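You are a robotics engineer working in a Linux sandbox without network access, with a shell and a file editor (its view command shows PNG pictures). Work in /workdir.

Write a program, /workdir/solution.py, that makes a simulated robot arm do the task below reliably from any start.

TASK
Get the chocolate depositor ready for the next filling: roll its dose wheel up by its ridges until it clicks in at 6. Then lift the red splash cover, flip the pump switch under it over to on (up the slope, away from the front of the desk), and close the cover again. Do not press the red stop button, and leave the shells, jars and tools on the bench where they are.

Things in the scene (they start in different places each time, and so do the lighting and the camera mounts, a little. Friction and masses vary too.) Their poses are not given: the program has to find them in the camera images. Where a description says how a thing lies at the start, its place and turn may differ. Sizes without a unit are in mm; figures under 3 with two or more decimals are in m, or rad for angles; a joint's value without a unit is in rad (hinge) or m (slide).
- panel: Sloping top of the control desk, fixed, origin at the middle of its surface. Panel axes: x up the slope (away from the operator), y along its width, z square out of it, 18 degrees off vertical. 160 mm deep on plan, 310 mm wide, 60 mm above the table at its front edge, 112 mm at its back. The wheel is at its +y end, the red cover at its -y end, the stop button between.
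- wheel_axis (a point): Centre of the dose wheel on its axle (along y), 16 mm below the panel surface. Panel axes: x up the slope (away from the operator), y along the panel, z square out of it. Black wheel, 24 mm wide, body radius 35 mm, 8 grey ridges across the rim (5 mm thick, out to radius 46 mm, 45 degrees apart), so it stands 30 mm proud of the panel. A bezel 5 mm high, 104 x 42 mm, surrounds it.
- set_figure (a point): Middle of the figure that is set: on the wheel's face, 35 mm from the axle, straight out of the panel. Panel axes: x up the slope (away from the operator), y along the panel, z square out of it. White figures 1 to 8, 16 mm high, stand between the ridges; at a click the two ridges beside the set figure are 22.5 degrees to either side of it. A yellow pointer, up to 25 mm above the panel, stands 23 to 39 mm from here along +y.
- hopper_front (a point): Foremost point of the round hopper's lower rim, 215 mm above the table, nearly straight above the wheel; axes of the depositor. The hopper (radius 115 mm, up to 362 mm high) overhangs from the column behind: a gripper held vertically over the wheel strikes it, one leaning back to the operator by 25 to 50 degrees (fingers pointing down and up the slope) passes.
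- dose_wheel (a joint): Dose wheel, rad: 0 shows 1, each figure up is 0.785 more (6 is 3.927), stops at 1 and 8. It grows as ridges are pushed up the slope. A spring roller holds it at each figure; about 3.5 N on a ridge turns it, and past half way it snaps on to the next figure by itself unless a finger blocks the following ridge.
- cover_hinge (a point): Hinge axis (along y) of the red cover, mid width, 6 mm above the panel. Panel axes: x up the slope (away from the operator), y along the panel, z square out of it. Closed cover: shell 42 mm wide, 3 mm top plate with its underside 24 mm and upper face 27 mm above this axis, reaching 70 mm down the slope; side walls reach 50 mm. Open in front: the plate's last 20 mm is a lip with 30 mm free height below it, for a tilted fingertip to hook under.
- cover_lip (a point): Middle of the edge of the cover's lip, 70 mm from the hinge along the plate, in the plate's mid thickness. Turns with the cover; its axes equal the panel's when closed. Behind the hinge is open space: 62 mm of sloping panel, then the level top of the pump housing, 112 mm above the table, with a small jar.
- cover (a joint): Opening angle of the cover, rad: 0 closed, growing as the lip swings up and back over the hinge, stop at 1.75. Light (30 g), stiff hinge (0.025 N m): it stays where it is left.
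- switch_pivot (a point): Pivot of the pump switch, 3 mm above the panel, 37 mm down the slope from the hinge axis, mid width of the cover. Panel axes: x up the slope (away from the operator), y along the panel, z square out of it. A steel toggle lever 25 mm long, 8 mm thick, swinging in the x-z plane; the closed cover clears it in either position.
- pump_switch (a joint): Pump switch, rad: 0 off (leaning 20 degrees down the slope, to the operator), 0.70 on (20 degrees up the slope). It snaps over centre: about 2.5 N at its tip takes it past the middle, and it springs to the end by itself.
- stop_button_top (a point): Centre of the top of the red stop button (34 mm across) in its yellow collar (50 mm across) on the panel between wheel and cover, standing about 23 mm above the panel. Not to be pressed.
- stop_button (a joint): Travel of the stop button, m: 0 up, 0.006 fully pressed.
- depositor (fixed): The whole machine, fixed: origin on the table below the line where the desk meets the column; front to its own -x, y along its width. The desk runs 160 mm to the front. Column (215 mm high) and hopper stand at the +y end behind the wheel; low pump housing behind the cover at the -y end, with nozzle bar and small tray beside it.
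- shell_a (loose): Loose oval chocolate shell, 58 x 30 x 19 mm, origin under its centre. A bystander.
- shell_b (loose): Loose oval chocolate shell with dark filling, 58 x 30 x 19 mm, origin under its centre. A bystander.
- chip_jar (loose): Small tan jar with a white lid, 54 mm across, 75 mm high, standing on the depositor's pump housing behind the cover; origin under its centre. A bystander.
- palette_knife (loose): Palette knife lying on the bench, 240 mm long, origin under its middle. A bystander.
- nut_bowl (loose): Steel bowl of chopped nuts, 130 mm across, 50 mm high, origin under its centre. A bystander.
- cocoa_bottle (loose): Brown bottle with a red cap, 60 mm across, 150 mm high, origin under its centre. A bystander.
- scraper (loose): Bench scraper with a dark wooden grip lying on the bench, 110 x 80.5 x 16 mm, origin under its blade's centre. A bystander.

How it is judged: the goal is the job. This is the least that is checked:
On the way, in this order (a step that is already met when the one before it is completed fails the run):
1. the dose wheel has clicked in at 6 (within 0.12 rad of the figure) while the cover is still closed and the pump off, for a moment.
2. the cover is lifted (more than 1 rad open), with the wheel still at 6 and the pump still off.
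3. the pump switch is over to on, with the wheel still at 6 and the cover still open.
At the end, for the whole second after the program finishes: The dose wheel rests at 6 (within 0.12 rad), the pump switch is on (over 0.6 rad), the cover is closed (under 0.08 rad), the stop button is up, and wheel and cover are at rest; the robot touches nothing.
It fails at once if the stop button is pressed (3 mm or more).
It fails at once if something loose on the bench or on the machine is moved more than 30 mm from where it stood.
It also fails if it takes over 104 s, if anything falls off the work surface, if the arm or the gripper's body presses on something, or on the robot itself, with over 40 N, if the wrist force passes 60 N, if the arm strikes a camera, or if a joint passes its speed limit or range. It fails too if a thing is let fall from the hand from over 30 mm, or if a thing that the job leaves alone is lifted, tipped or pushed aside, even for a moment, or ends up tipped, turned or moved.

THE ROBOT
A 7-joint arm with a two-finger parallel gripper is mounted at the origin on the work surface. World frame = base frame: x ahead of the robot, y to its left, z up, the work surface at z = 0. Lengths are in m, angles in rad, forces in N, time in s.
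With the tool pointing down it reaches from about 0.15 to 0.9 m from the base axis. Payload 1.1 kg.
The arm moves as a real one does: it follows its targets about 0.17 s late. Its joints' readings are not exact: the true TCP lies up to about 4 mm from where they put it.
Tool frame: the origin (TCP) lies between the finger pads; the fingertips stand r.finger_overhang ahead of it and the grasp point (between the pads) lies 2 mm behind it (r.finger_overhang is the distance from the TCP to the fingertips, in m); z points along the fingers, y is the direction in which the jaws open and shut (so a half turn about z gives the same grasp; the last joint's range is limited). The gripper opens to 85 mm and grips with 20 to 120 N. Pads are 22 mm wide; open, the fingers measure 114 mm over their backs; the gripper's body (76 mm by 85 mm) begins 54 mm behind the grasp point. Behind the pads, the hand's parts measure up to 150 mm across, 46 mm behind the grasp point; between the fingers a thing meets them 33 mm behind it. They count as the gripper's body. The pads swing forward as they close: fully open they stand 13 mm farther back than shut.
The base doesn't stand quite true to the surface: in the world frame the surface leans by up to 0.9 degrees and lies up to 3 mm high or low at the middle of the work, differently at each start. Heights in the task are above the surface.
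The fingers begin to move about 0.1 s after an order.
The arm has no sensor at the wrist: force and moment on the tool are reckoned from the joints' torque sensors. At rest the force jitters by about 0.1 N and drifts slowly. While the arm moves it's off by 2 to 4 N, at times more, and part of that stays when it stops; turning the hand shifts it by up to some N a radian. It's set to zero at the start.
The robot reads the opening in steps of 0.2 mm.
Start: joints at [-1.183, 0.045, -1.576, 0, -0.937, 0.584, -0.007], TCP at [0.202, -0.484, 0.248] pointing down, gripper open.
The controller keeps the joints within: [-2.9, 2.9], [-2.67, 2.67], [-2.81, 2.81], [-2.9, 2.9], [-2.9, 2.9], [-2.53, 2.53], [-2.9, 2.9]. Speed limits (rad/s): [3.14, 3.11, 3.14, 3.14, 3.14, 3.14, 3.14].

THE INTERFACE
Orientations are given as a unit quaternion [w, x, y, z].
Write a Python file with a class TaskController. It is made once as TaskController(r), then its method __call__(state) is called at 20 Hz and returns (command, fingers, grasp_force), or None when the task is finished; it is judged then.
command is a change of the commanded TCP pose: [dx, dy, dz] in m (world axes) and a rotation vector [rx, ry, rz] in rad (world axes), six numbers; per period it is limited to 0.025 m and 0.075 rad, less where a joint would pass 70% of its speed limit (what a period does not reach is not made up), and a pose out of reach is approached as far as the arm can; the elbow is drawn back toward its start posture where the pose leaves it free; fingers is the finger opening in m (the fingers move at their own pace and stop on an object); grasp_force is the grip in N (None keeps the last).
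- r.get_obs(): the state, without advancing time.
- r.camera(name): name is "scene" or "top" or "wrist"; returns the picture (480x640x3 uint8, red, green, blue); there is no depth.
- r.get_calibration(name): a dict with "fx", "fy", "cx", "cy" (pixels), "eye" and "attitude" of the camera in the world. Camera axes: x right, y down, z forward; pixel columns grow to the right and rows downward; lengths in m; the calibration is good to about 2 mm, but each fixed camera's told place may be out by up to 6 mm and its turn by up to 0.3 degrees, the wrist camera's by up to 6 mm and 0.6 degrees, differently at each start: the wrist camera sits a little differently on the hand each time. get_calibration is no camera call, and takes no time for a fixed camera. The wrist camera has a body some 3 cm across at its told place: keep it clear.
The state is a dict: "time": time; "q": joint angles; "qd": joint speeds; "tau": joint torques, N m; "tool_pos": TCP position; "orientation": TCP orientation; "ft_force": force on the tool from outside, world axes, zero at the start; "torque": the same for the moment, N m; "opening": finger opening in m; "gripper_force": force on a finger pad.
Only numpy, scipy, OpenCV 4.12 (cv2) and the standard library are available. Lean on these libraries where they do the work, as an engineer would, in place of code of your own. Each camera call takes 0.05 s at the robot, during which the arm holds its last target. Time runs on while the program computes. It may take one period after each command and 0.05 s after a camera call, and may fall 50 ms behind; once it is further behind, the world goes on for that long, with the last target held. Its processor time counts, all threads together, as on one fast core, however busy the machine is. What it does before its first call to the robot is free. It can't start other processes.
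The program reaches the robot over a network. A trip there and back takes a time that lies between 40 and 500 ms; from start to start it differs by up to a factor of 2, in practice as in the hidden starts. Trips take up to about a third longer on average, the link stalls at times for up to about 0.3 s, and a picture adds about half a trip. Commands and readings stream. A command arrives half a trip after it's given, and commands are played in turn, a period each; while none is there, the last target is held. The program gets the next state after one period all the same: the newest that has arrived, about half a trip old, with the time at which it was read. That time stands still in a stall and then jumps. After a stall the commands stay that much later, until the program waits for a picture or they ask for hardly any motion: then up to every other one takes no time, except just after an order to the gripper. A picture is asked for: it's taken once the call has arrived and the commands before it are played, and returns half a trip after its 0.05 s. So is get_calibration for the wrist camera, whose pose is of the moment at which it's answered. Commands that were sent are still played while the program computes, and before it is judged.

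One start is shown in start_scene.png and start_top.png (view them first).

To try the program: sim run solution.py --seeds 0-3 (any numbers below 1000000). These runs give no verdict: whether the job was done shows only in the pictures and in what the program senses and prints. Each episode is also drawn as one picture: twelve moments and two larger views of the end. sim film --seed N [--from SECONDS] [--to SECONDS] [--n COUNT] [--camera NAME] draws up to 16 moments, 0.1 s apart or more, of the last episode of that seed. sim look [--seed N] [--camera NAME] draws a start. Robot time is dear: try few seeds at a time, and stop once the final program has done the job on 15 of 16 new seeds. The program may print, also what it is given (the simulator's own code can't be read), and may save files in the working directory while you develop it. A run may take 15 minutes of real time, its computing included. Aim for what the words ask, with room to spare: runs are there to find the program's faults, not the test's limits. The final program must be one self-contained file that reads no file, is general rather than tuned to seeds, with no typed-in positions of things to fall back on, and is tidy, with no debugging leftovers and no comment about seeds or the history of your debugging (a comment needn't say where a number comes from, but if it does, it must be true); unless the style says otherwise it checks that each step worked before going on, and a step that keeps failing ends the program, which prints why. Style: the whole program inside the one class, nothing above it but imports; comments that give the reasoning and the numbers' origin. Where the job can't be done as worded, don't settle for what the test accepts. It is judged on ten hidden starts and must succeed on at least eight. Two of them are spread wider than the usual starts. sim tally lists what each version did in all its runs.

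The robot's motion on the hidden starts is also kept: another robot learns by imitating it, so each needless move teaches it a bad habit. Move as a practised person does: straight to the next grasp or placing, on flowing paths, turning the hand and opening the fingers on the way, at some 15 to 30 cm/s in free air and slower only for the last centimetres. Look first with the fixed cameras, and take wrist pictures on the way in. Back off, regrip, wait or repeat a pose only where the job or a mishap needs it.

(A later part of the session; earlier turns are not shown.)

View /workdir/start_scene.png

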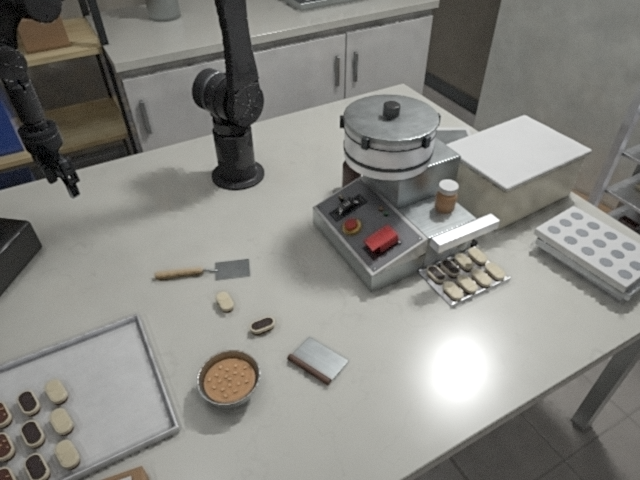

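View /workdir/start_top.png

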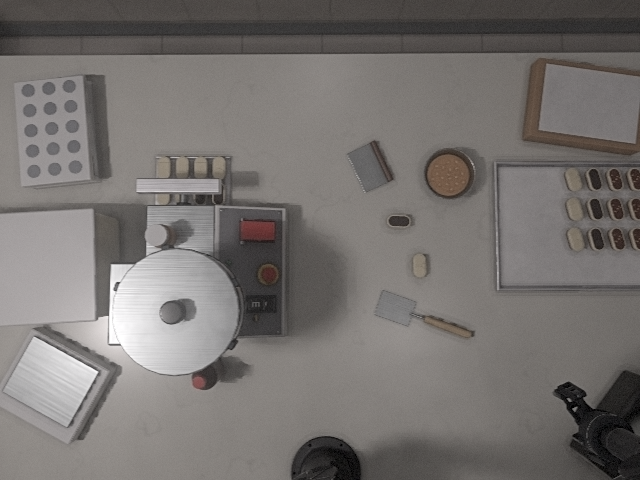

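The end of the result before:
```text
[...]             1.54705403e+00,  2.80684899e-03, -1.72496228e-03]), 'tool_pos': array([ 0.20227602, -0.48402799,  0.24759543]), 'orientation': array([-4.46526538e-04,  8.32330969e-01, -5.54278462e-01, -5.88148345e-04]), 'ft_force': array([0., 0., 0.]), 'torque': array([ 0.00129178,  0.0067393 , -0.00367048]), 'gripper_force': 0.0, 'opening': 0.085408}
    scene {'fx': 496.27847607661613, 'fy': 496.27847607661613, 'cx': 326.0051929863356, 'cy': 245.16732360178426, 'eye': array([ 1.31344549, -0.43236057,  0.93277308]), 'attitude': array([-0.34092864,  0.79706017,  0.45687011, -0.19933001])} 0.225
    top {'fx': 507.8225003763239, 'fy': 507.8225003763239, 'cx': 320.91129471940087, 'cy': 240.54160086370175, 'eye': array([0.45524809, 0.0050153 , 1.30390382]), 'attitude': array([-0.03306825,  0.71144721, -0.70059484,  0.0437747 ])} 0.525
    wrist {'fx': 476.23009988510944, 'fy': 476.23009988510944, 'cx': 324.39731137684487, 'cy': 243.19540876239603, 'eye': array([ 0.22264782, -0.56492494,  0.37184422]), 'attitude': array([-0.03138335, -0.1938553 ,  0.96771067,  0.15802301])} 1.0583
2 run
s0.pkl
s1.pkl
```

```bash
cd /workdir; cat > u.py <<'E'
import numpy as np, cv2, pickle
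from scipy.spatial.transform import Rotation as Rot
np.set_printoptions(precision=4,suppress=True,linewidth=150)
def q2R(q): return Rot.from_quat([q[1],q[2],q[3],q[0]]).as_matrix()
def proj(c,P):
    p=(np.asarray(P)-c['eye'])@q2R(c['attitude']); return np.stack([c['fx']*p[...,0]/p[...,2]+c['cx'],c['fy']*p[...,1]/p[...,2]+c['cy']],-1)
def ray(c,uv): return q2R(c['attitude'])@np.array([(uv[0]-c['cx'])/c['fx'],(uv[1]-c['cy'])/c['fy'],1])
def save(n,im): cv2.imwrite(n,im[...,::-1] if im.ndim==3 else im)
E
python3 -c "
from u import *
rows=[]
for n in (0,1):
    D=pickle.load(open(f'd/s{n}.pkl','rb'))
    rows.append(np.hstack([cv2.resize(D['scene'][0][190:350,270:430],None,fx=4,fy=4,interpolation=cv2.INTER_CUBIC),cv2.resize(D['top'][0][160:320,220:380],None,fx=4,fy=4,interpolation=cv2.INTER_CUBIC)]))
    R=q2R(D['st']['orientation']);c=D['wrist'][1]
    print(R.T@(c['eye']-D['st']['tool_pos']),R.T@q2R(c['attitude']))
save('m.png',np.vstack(rows))
"
```

View /workdir/m.png

```text
[ 0.0823  0.0124 -0.1244] [[-0.0005 -0.9486 -0.3166]
 [ 1.     -0.0003 -0.0006]
 [ 0.0004 -0.3166  0.9486]]
[ 0.0823  0.0124 -0.1244] [[-0.0005 -0.9486 -0.3166]
 [ 1.     -0.0003 -0.0006]
 [ 0.0004 -0.3166  0.9486]]
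```

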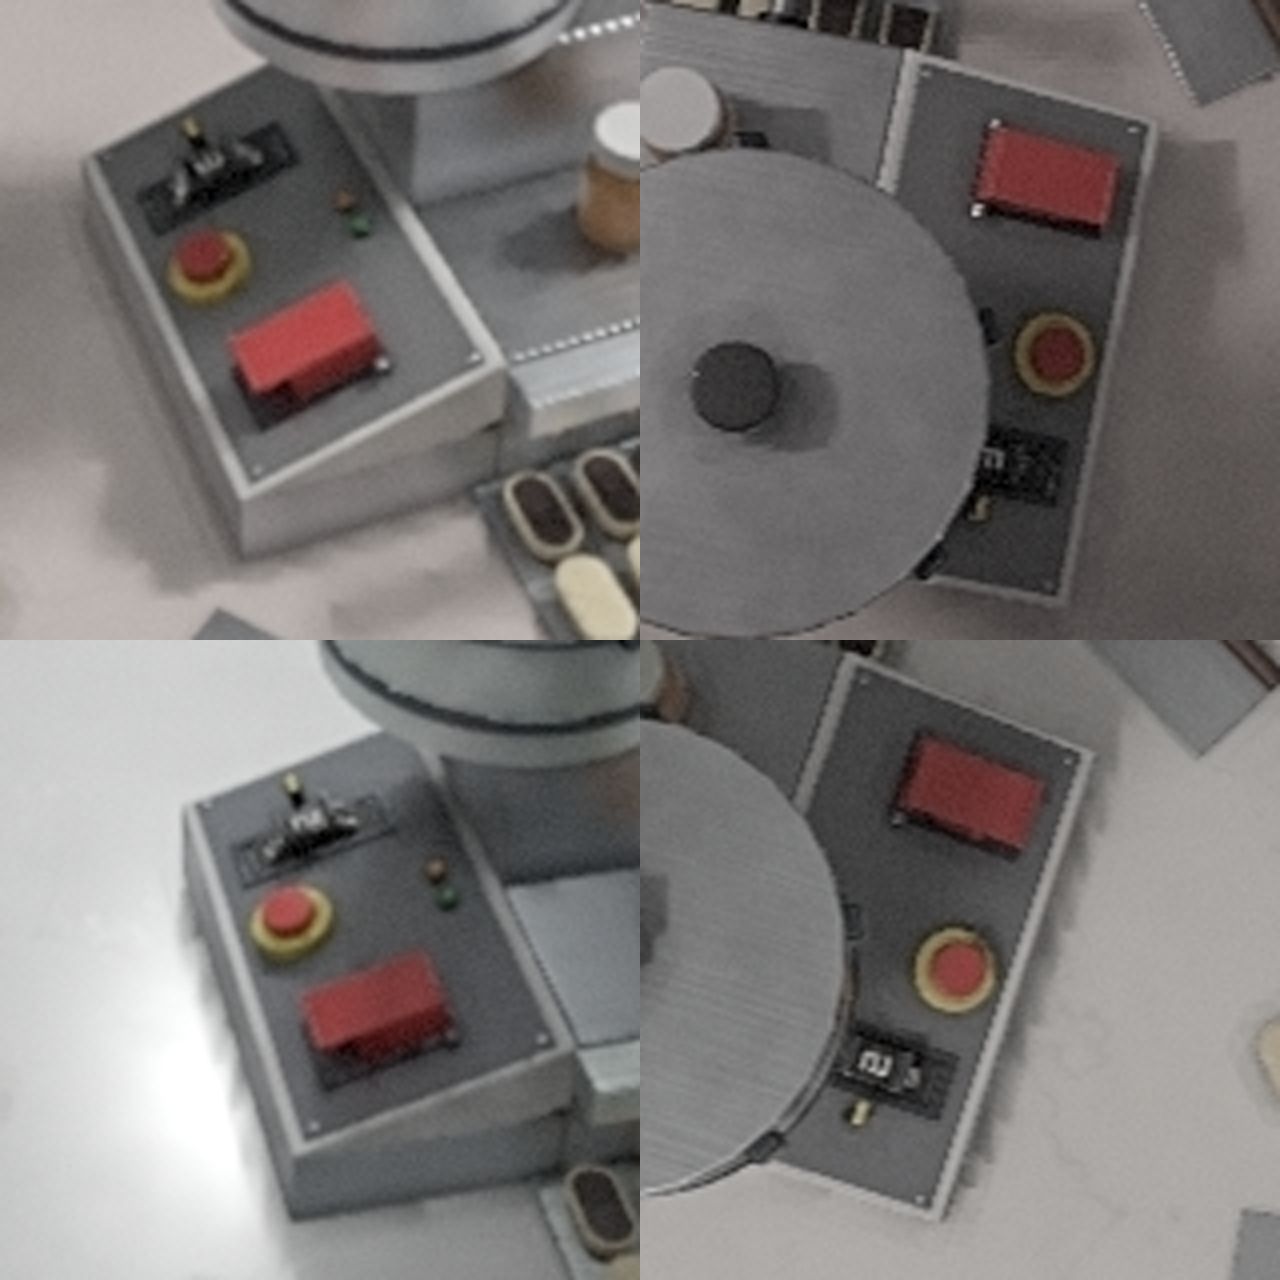

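```bash
cd /workdir; cat > c.py <<'E'
from u import *
def blobs(im,c):
    f=cv2.GaussianBlur(im,(0,0),0.8).astype(float)
    m=((f[...,0]>1.7*f[...,1])&(f[...,0]>1.6*f[...,2])&(f[...,0]>45)&(f[...,1]<1.35*f[...,2]+4)).astype(np.uint8)
    n,l,s,ce=cv2.connectedComponentsWithStats(m)
    out=[]
    for i in range(1,n):
        if s[i,4]<25: continue
        d=ray(c,ce[i]); t=(0.1-c['eye'][2])/d[2]
        out.append((c['eye']+t*d,s[i,4]*(t/c['fx'])**2*1e6))
    return out
if __name__=='__main__':
  for n in (0,1):
    D=pickle.load(open(f'd/s{n}.pkl','rb'))
    for k in ('scene','top'):
        print(k,blobs(*D[k]))
E
python3 c.py
```

```text
scene [(array([ 0.5696, -0.0214,  0.1   ]), np.float64(494.1149677288807)), (array([ 0.6658, -0.0082,  0.1   ]), np.float64(3497.40327963565))]
top [(array([ 0.6743, -0.0124,  0.1   ]), np.float64(3374.486795261252)), (array([ 0.5685, -0.0195,  0.1   ]), np.float64(646.4771236818631)), (array([0.2262, 0.2607, 0.1   ]), np.float64(423.296679942275))]
scene [(array([0.596 , 0.0384, 0.1   ]), np.float64(384.0952771055938)), (array([0.6924, 0.0377, 0.1   ]), np.float64(2988.363873017189))]
top [(array([0.684 , 0.0461, 0.1   ]), np.float64(3167.8740084470232)), (array([0.5797, 0.0541, 0.1   ]), np.float64(575.5496227245294)), (array([0.2746, 0.3817, 0.1   ]), np.float64(236.08953653546982))]
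```

```bash
cd /workdir; cat > probe1.py <<'E'
import numpy as np, cv2, pickle, time, os
from scipy.spatial.transform import Rotation as Rot
def q2R(q): return Rot.from_quat([q[1],q[2],q[3],q[0]]).as_matrix()
def ray(c,uv): return q2R(c['attitude'])@np.array([(uv[0]-c['cx'])/c['fx'],(uv[1]-c['cy'])/c['fy'],1])
def blobs(im,c):
    f=cv2.GaussianBlur(im,(0,0),0.8).astype(float)
    m=((f[...,0]>1.7*f[...,1])&(f[...,0]>1.6*f[...,2])&(f[...,0]>45)&(f[...,1]<1.35*f[...,2]+4)).astype(np.uint8)
    n,l,s,ce=cv2.connectedComponentsWithStats(m)
    out=[]
    for i in range(1,n):
        if s[i,4]<25: continue
        d=ray(c,ce[i]); t=(0.1-c['eye'][2])/d[2]
        out.append((c['eye']+t*d,s[i,4]*(t/c['fx'])**2*1e6))
    return out
class TaskController:
    def __init__(s,r):
        s.r=r; s.g=s.run(); s.f=0.085; s.D={'views':[],'log':[]}
    def __call__(s,st):
        s.st=st
        c=next(s.g,None)
        if c is None: return None
        s.D['log'].append((st,s.p.copy(),s.R.as_quat()))
        return c,s.f,20
    def move(s,p,R,v=0.25):
        p0,R0=s.p.copy(),s.R; rv=(R*R0.inv()).as_rotvec()
        n=int(max(np.linalg.norm(p-p0)/v,np.linalg.norm(rv)/0.8,0.4)*1.5*20)+1
        for i in range(1,n+1):
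            t=i/n;a=t*t*(3-2*t); pn=p0+a*(p-p0);Rn=Rot.from_rotvec(a*rv)*R0
            c=np.r_[pn-s.p,(Rn*s.R.inv()).as_rotvec()]; s.p,s.R=pn,Rn
            yield c
    def snap(s):
        for i in range(8): yield np.zeros(6)
        im=s.r.camera('wrist'); st=s.r.get_obs(); c=s.r.get_calibration('wrist')
        s.D['views'].append((im,c,st))
        print(st['time'],np.round(st['q'],2),np.round((st['tool_pos']-s.p)*1e3,2),np.round((Rot.from_matrix(q2R(st['orientation']))*s.R.inv()).as_rotvec(),4),st['ft_force'].round(1),st['opening'])
    def run(s):
        r=s.r; s.p=s.st['tool_pos'].copy(); s.R=Rot.from_matrix(q2R(s.st['orientation']))
        for c in ('scene','top','wrist'): s.D[c]=(r.camera(c),r.get_calibration(c))
        s.D['st']=s.st
        B=blobs(*s.D['top']); cov=max(B,key=lambda b:b[1])[0]
        but=min(B,key=lambda b:abs(np.linalg.norm(b[0]-cov)-0.105))[0]
        yaw=np.arctan2(*(cov-but)[1::-1])-np.radians(14)+np.pi/2
        s.D['coarse']=(cov,but,yaw); print(cov,but,np.degrees(yaw))
        Z=Rot.from_euler('z',yaw)
        def ori(lean,yw=0): return Z*Rot.from_euler('z',yw,degrees=True)*Rot.from_euler('y',180-lean,degrees=True)
        wheel=but+Z.apply([0.025,0.065,0.015])
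        mid=but+Z.apply([0.03,-0.02,0])
        s.f=0.0
        for tgt,lean,yw,back in ((mid,25,0,0.2),(mid,35,0,0.13),(wheel,42,0,0.09),(wheel,42,0,0.035),(mid,40,-20,0.13),(cov,55,0,0.09),(cov,25,20,0.12)):
            R=ori(lean,yw); yield from s.move(tgt-R.apply([0,0,back]),R); yield from s.snap()
        pickle.dump(s.D,open('d/p%d.pkl'%int(cov[0]*1e4),'wb'))
E
sim run probe1.py --seeds 1-3; ls d
```

```text
seed 1: ran (19.24 s)
  peaks (forces smoothed over 0.04 s; joint_speed as a share of its limit): {'wrist_N': 0.98, 'joint_speed': 0.3}
  printed:
    [0.68403323 0.04609461 0.1       ] [0.57965197 0.05413691 0.1       ] 71.59421678267044
    6.0167 [-0.31  0.11 -1.51  0.44 -0.92  0.6   1.57] [ 0.11 -0.5   0.71] [-0.0014  0.0004 -0.0002] [-4.3 -1.2 -1.5] 0.0
    7.8083 [-0.39  0.18 -1.65  0.62 -0.88  0.52  1.36] [ 0.34 -0.25  1.16] [-0.0017 -0.0004  0.0004] [-3.2 -1.2 -1.7] 0.0
    9.5917 [-0.47  0.04 -1.91  0.74 -0.93  0.45  1.2 ] [ 0.38 -0.4   0.59] [-0.0015  0.0004  0.0001] [-2.4 -1.  -2.8] 0.0
    11.3583 [-0.4   0.1  -1.95  0.77 -0.88  0.38  1.19] [ 0.38 -0.7   1.04] [-0.0016 -0.0003 -0.0004] [-1.5 -0.7 -4.3] 0.0
    13.1583 [-0.46 -0.03 -1.94  0.75 -0.86  0.32  1.51] [-0.09  0.16  0.03] [0.0001 0.0018 0.0002] [-4.7 -1.1 -3.4] 0.0
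    15.15 [-0.54  0.52 -1.53  0.93 -0.86  0.6   1.06] [ 0.17 -0.63  1.33] [-0.0028 -0.0006 -0.0005] [-3.5 -1.3 -4.2] 0.0
    17.5 [-0.25  0.5  -1.18  0.42 -0.84  0.74  1.28] [-0.14 -0.65  0.53] [-0.0008  0.0006 -0.0005] [-0.9 -0.2 -1.7] 0.0
seed 2: ran (17.18 s)
  peaks (forces smoothed over 0.04 s; joint_speed as a share of its limit): {'wrist_N': 1.0, 'joint_speed': 0.3}
  printed:
    [ 0.67431335 -0.01241935  0.1       ] [ 0.56847028 -0.01951149  0.1       ] 79.83344199073366
    5.1583 [-0.42  0.2  -1.4   0.42 -0.94  0.7   1.34] [-0.18 -0.43  0.75] [-0.0011  0.001   0.0001] [ 1.2 -1.8 -0.4] 0.0
    6.725 [-0.5   0.29 -1.51  0.57 -0.91  0.64  1.18] [ 0.42 -0.3   1.25] [-0.0021 -0.0007  0.0004] [-1.1 -2.3 -1.7] 0.0
    8.3583 [-0.6   0.18 -1.75  0.65 -0.97  0.59  1.02] [ 0.41 -0.35  0.58] [-0.0015  0.0002  0.0003] [-0.5 -2.  -0.6] 0.0
    10.0167 [-0.54  0.21 -1.82  0.68 -0.93  0.52  1.01] [ 0.22 -0.65  0.83] [-0.0016 -0.     -0.0003] [-1.4 -1.9 -0.2] 0.0
    11.6667 [-0.6   0.11 -1.79  0.71 -0.9   0.47  1.3 ] [-0.24  0.11 -0.05] [-0.0003  0.002   0.0006] [-1.4 -2.6 -1.7] 0.0
    13.45 [-0.59  0.66 -1.31  0.85 -0.89  0.76  1.01] [ 0.1  -0.7   1.72] [-0.0025 -0.001  -0.0008] [-1.5 -2.5 -1.1] 0.0
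    15.5917 [-0.31  0.57 -1.08  0.39 -0.86  0.84  1.1 ] [ 0.32 -0.87  0.83] [-0.0012 -0.0006 -0.0007] [-0.7 -0.   0.6] 0.0
seed 3: ran (17.62 s)
  peaks (forces smoothed over 0.04 s; joint_speed as a share of its limit): {'wrist_N': 0.92, 'joint_speed': 0.32}
  printed:
    [ 0.70146    -0.00637469  0.1       ] [ 0.60725223 -0.05605208  0.1       ] 103.80346023920404
    5.4167 [-0.38  0.48 -1.05  0.36 -0.9   0.95  1.01] [ 0.1  -0.54  0.94] [-0.0016 -0.0006 -0.0002] [-0.1 -0.8 -2.8] 0.0
    7.0417 [-0.43  0.59 -1.11  0.48 -0.89  0.94  0.93] [ 0.36 -0.28  1.3 ] [-0.0019 -0.0012  0.0004] [-0.9 -0.6 -0.1] 0.0
    8.7 [-0.54  0.51 -1.31  0.51 -0.96  0.89  0.79] [ 0.5  -0.05  0.62] [-0.0015 -0.0006  0.0007] [ 0.1 -1.  -2.4] 0.0
    10.3167 [-0.5   0.5  -1.41  0.52 -0.94  0.8   0.78] [ 0.5  -0.73  0.83] [-0.0021 -0.0013 -0.0005] [-0.3 -1.1 -0.7] 0.0
    11.9833 [-0.56  0.45 -1.36  0.62 -0.9   0.76  1.08] [-0.19  0.07  0.3 ] [-0.0009  0.0009  0.0008] [ 0.  -1.2 -2.6] 0.0
    13.7833 [-0.47  0.99 -0.77  0.75 -0.83  1.17  0.97] [ 0.51 -1.14  2.57] [-0.0031 -0.0031 -0.0012] [ 0.  -0.7 -1.5] 0.0
    16.0 [-0.23  0.79 -0.75  0.31 -0.79  1.11  0.81] [ 0.75 -0.95  0.18] [-0.0013 -0.0025 -0.0015] [ 1.8 -1.5 -0.7] 0.0
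seed 1 drawn, picture: /workdir/pics/film_5_1.png
seed 2 drawn, picture: /workdir/pics/film_5_2.png
seed 3 drawn, picture: /workdir/pics/film_5_3.png
3 run
p6743.pkl
p6840.pkl
p7014.pkl
s0.pkl
s1.pkl
```

```bash
cd /workdir; python3 -c "
from u import *
D=pickle.load(open('d/p6840.pkl','rb'))
v=[x[0] for x in D['views']]+[D['wrist'][0]]
save('m.png',np.vstack([np.hstack(v[i:i+2]) for i in (0,2,4,6)]))
"
```

View /workdir/m.png

View /workdir/pics/film_5_3.png

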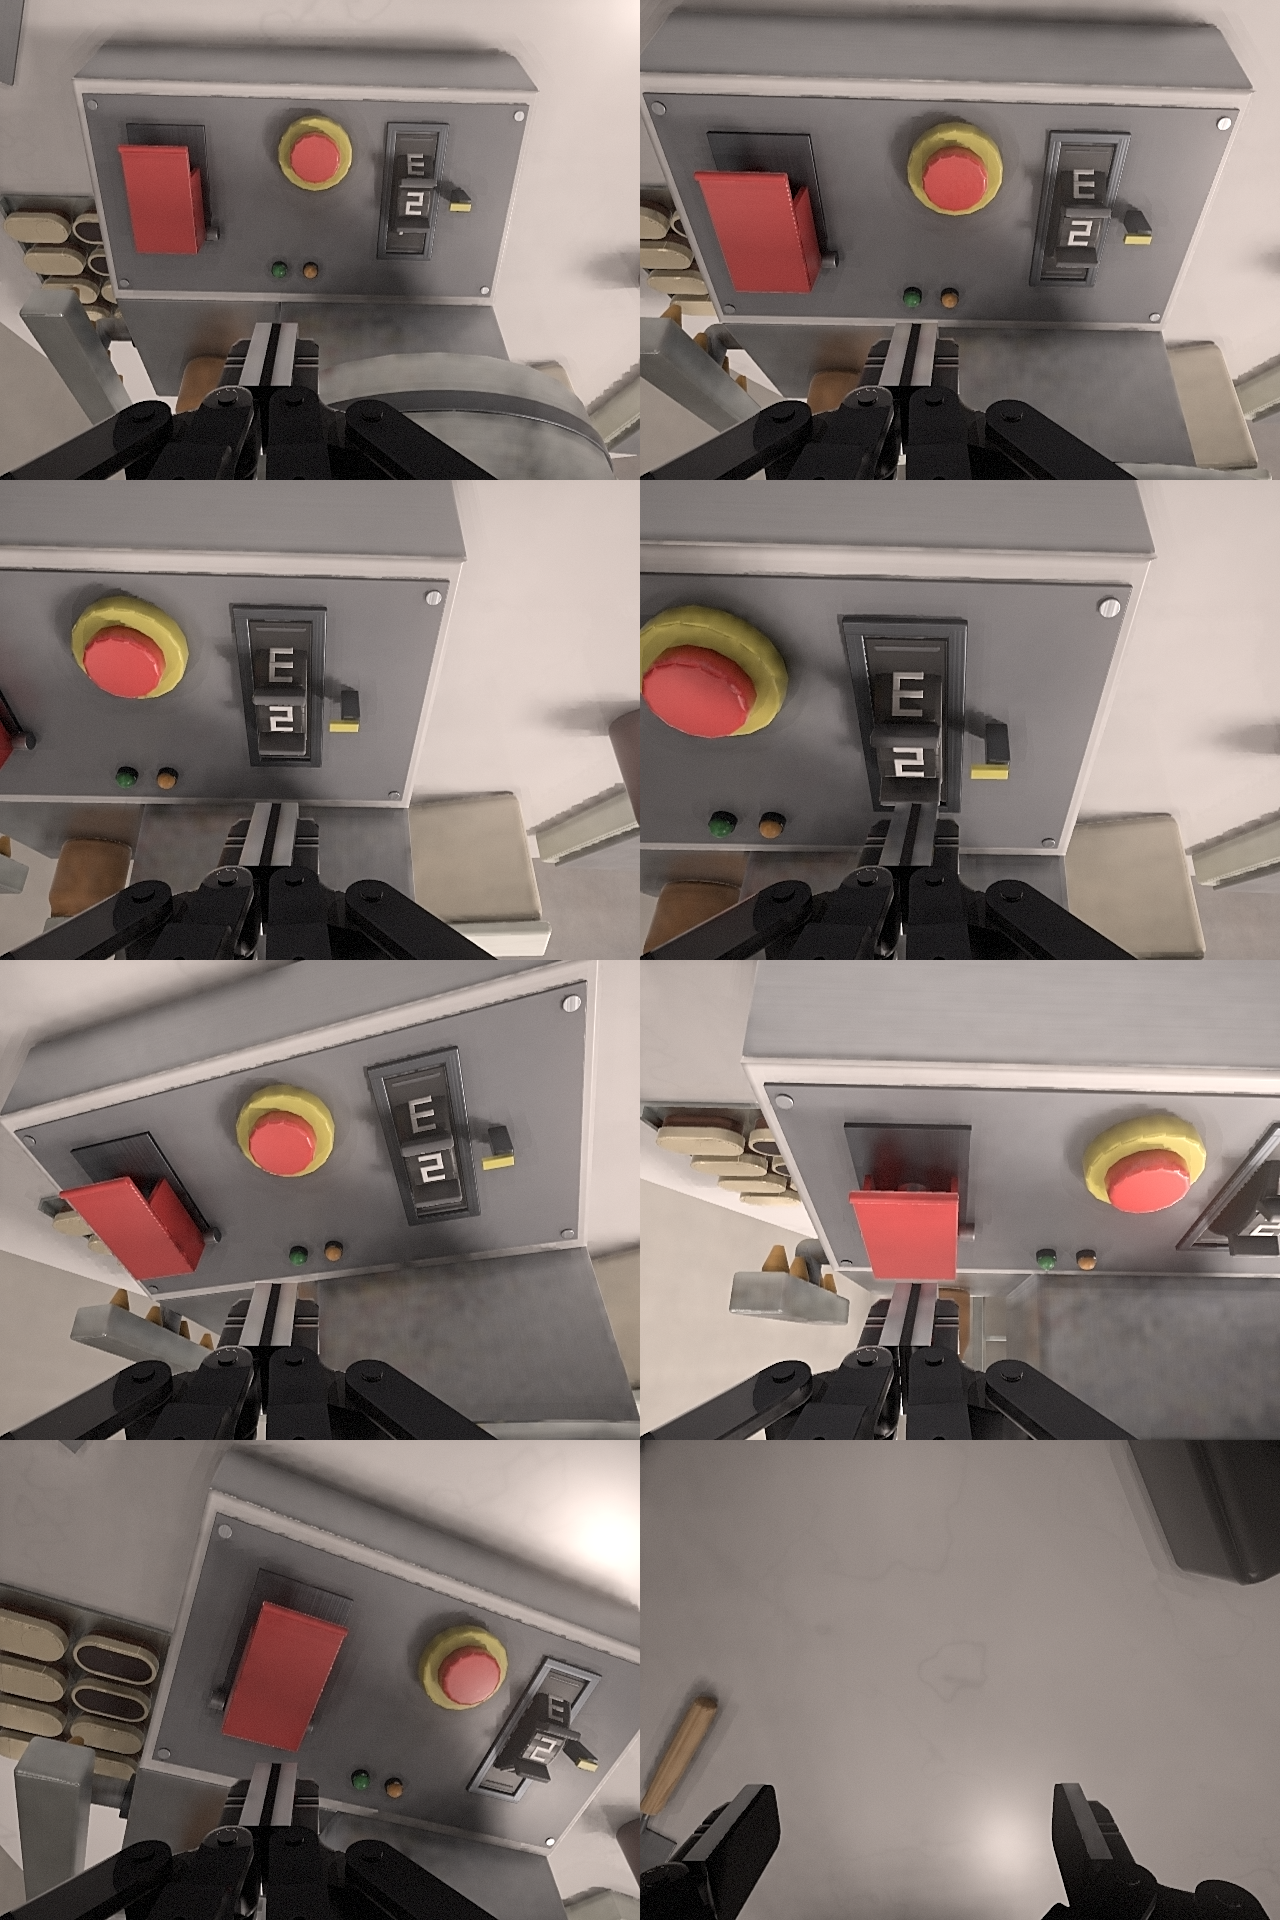

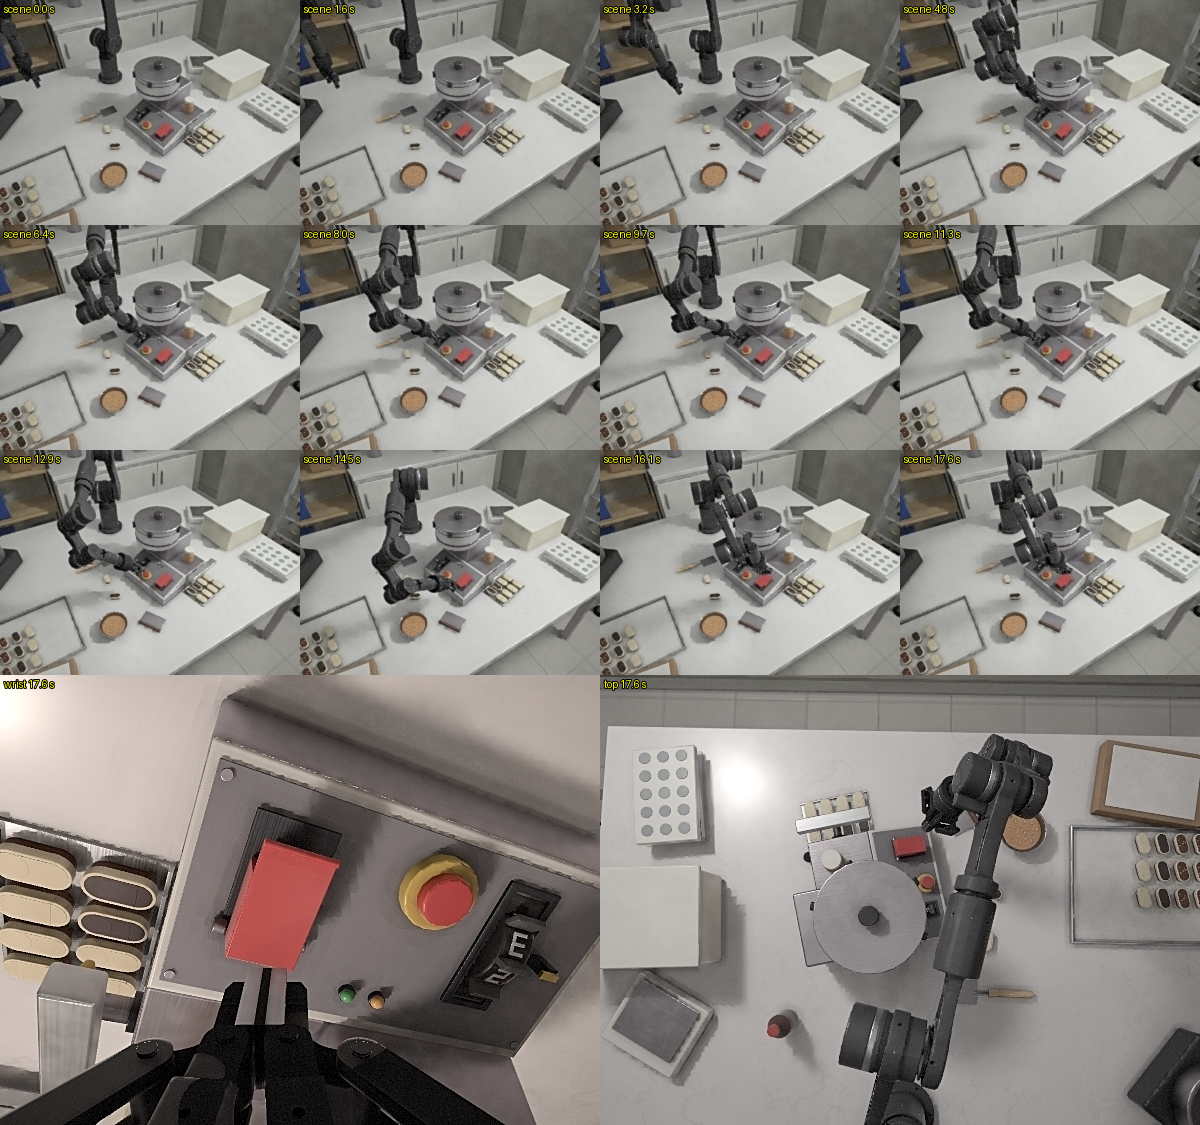

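```bash
cd /workdir; python3 -c "
from u import *
D=pickle.load(open('d/p6840.pkl','rb'))
v=[x[0] for x in D['views']]
save('m.png',cv2.resize(v[1],None,fx=2.5,fy=2.5,interpolation=cv2.INTER_CUBIC))
rows=[]
for n in ('6840','6743','7014'):
    D=pickle.load(open(f'd/p{n}.pkl','rb'));v=[x[0] for x in D['views']]
    g=lambda a:(255*(a/255.)**0.6).astype(np.uint8)
    rows.append(np.hstack([cv2.resize(g(a),None,fx=2.5,fy=2.5,interpolation=cv2.INTER_CUBIC) for a in (v[3][130:420,190:400],v[5][130:420,190:400],v[1][130:420,190:400])]))
save('m2.png',np.vstack(rows))
"
```

View /workdir/m.png

View /workdir/m2.png

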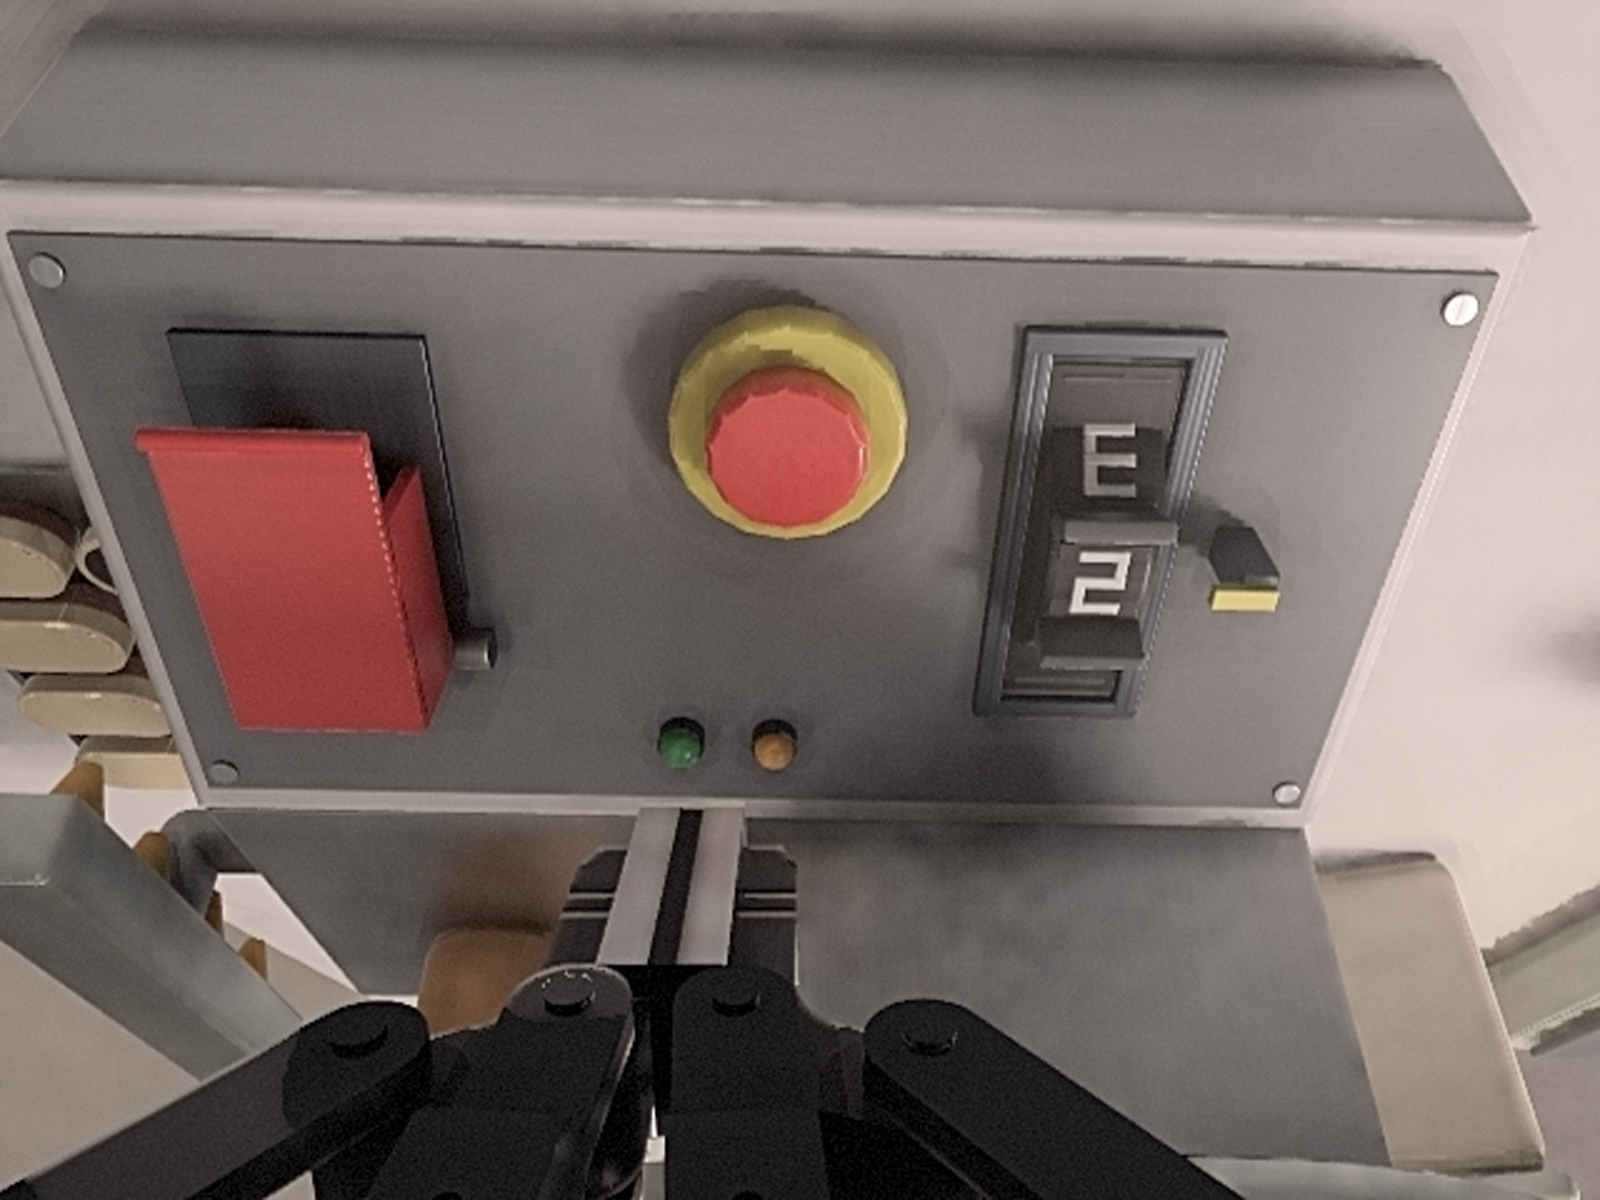

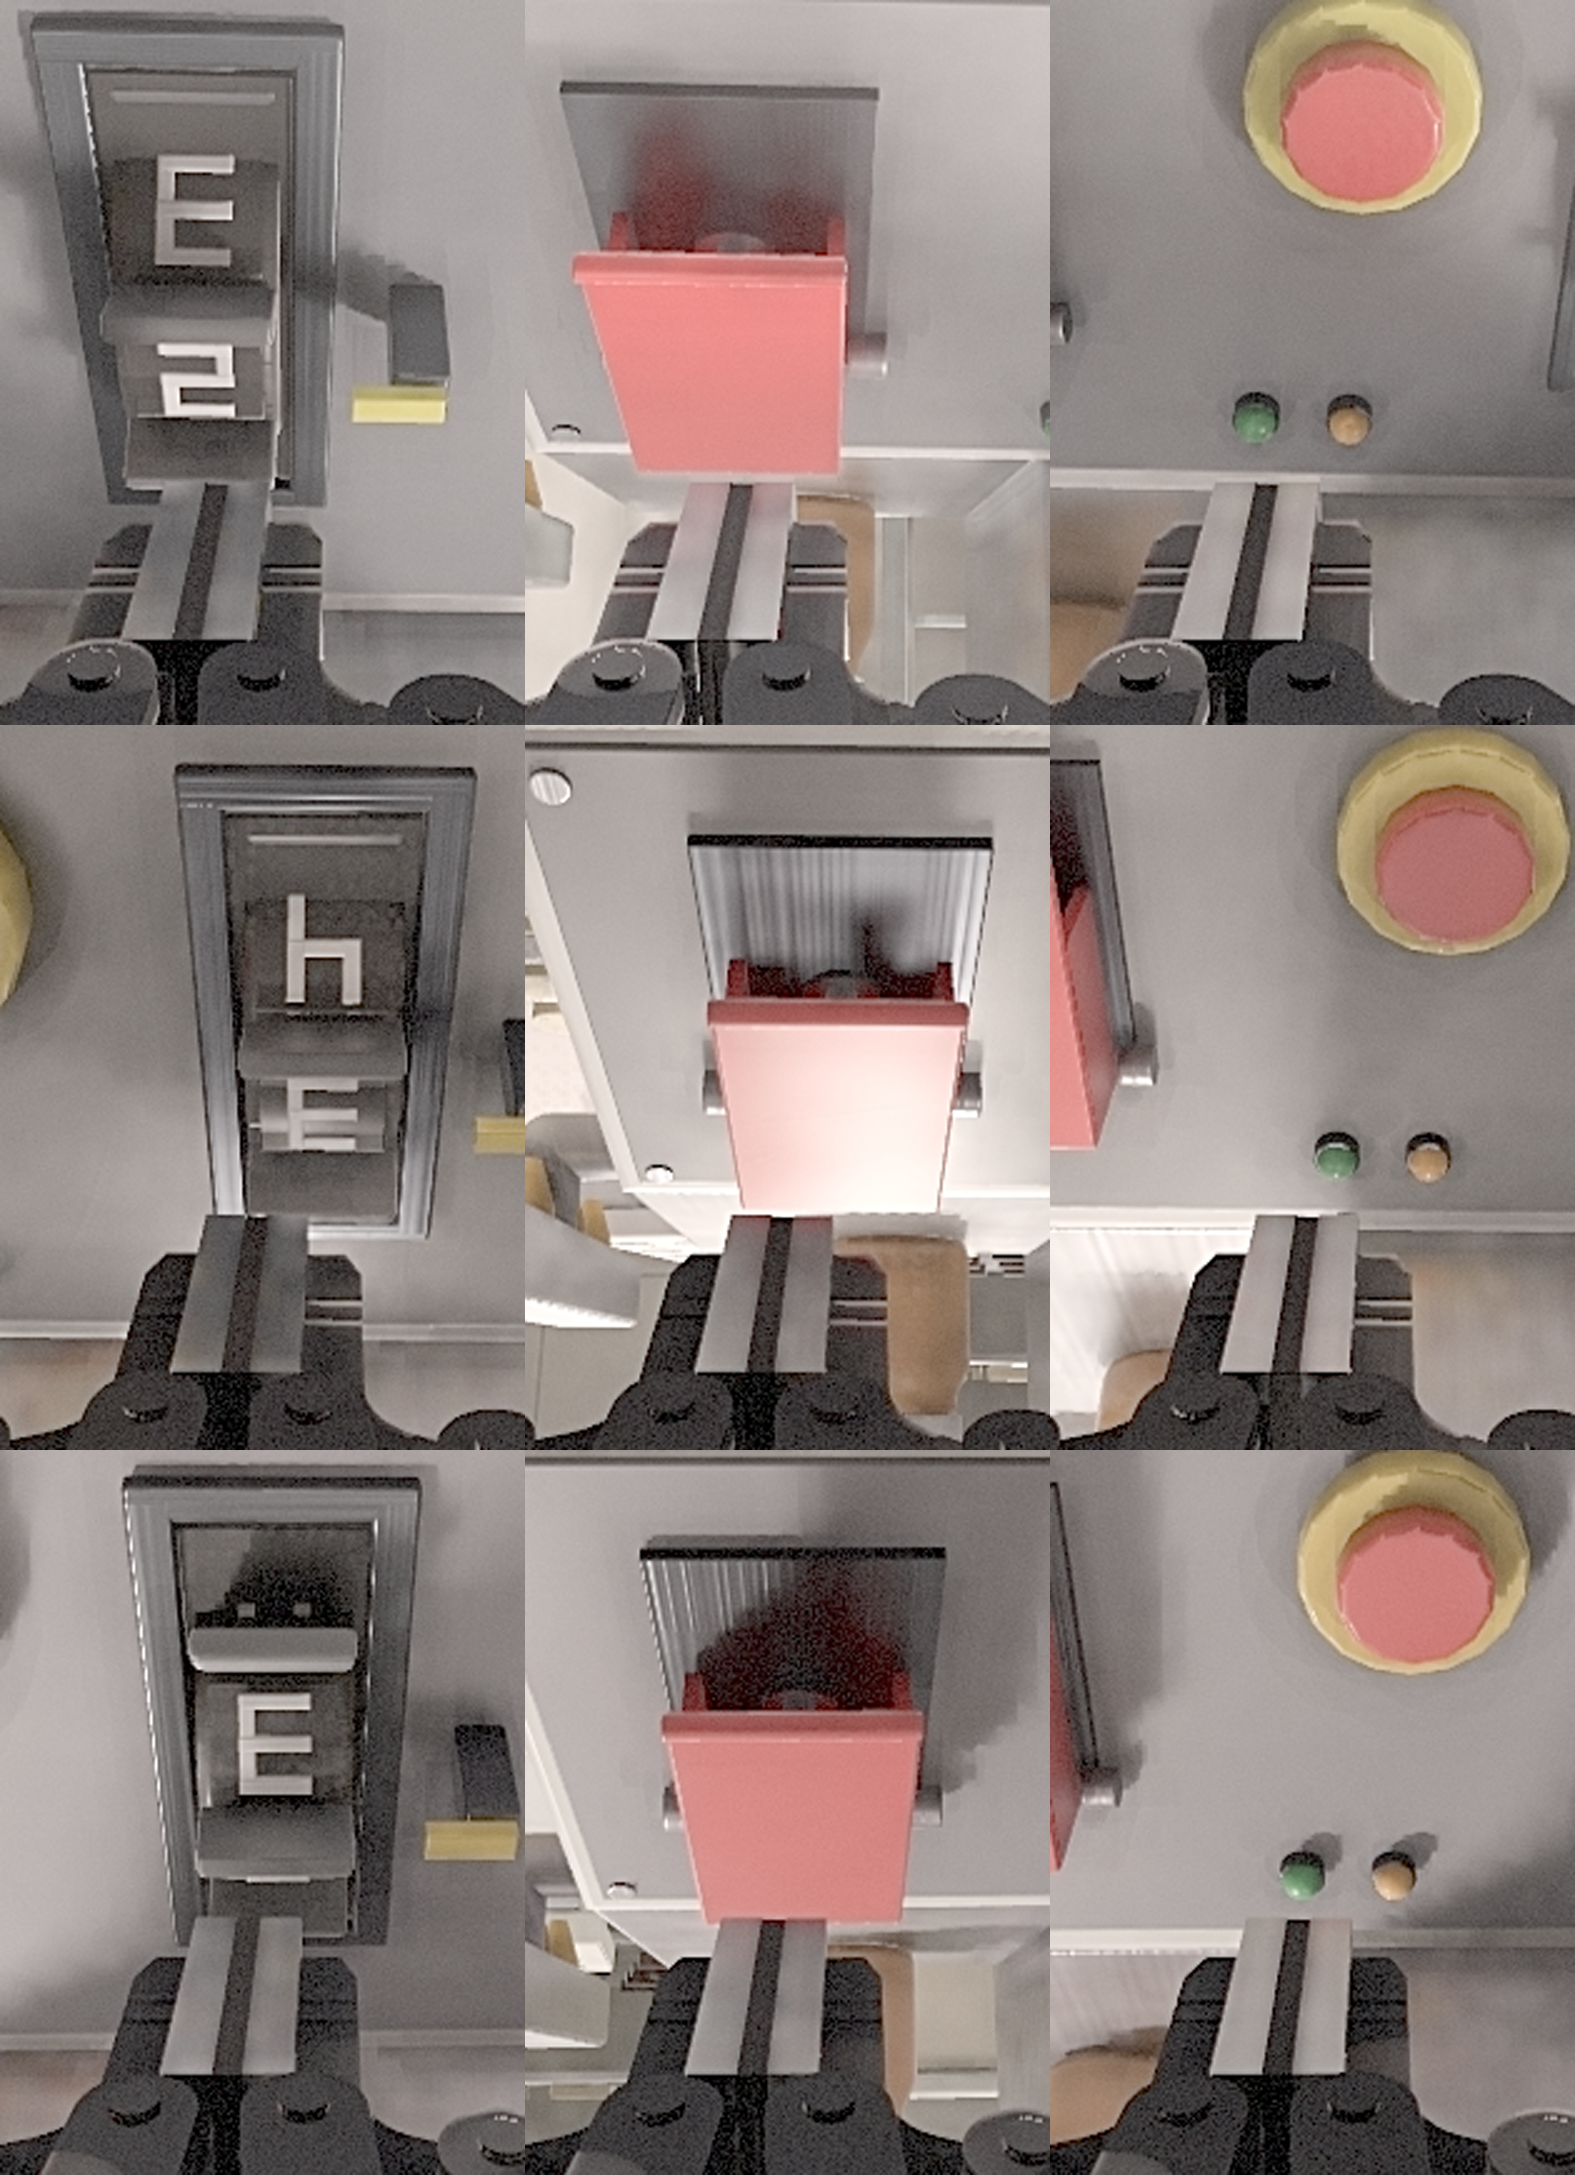

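```bash
cd /workdir; python3 -c "
from u import *
v=[]
for n in ('7014','6743'):
    D=pickle.load(open(f'd/p{n}.pkl','rb'))
    v+=[D['views'][i][0] for i in (0,1,2,4)]
save('m.png',np.vstack([np.hstack(v[i:i+2]) for i in (0,2,4,6)]))
"
```

View /workdir/m.png

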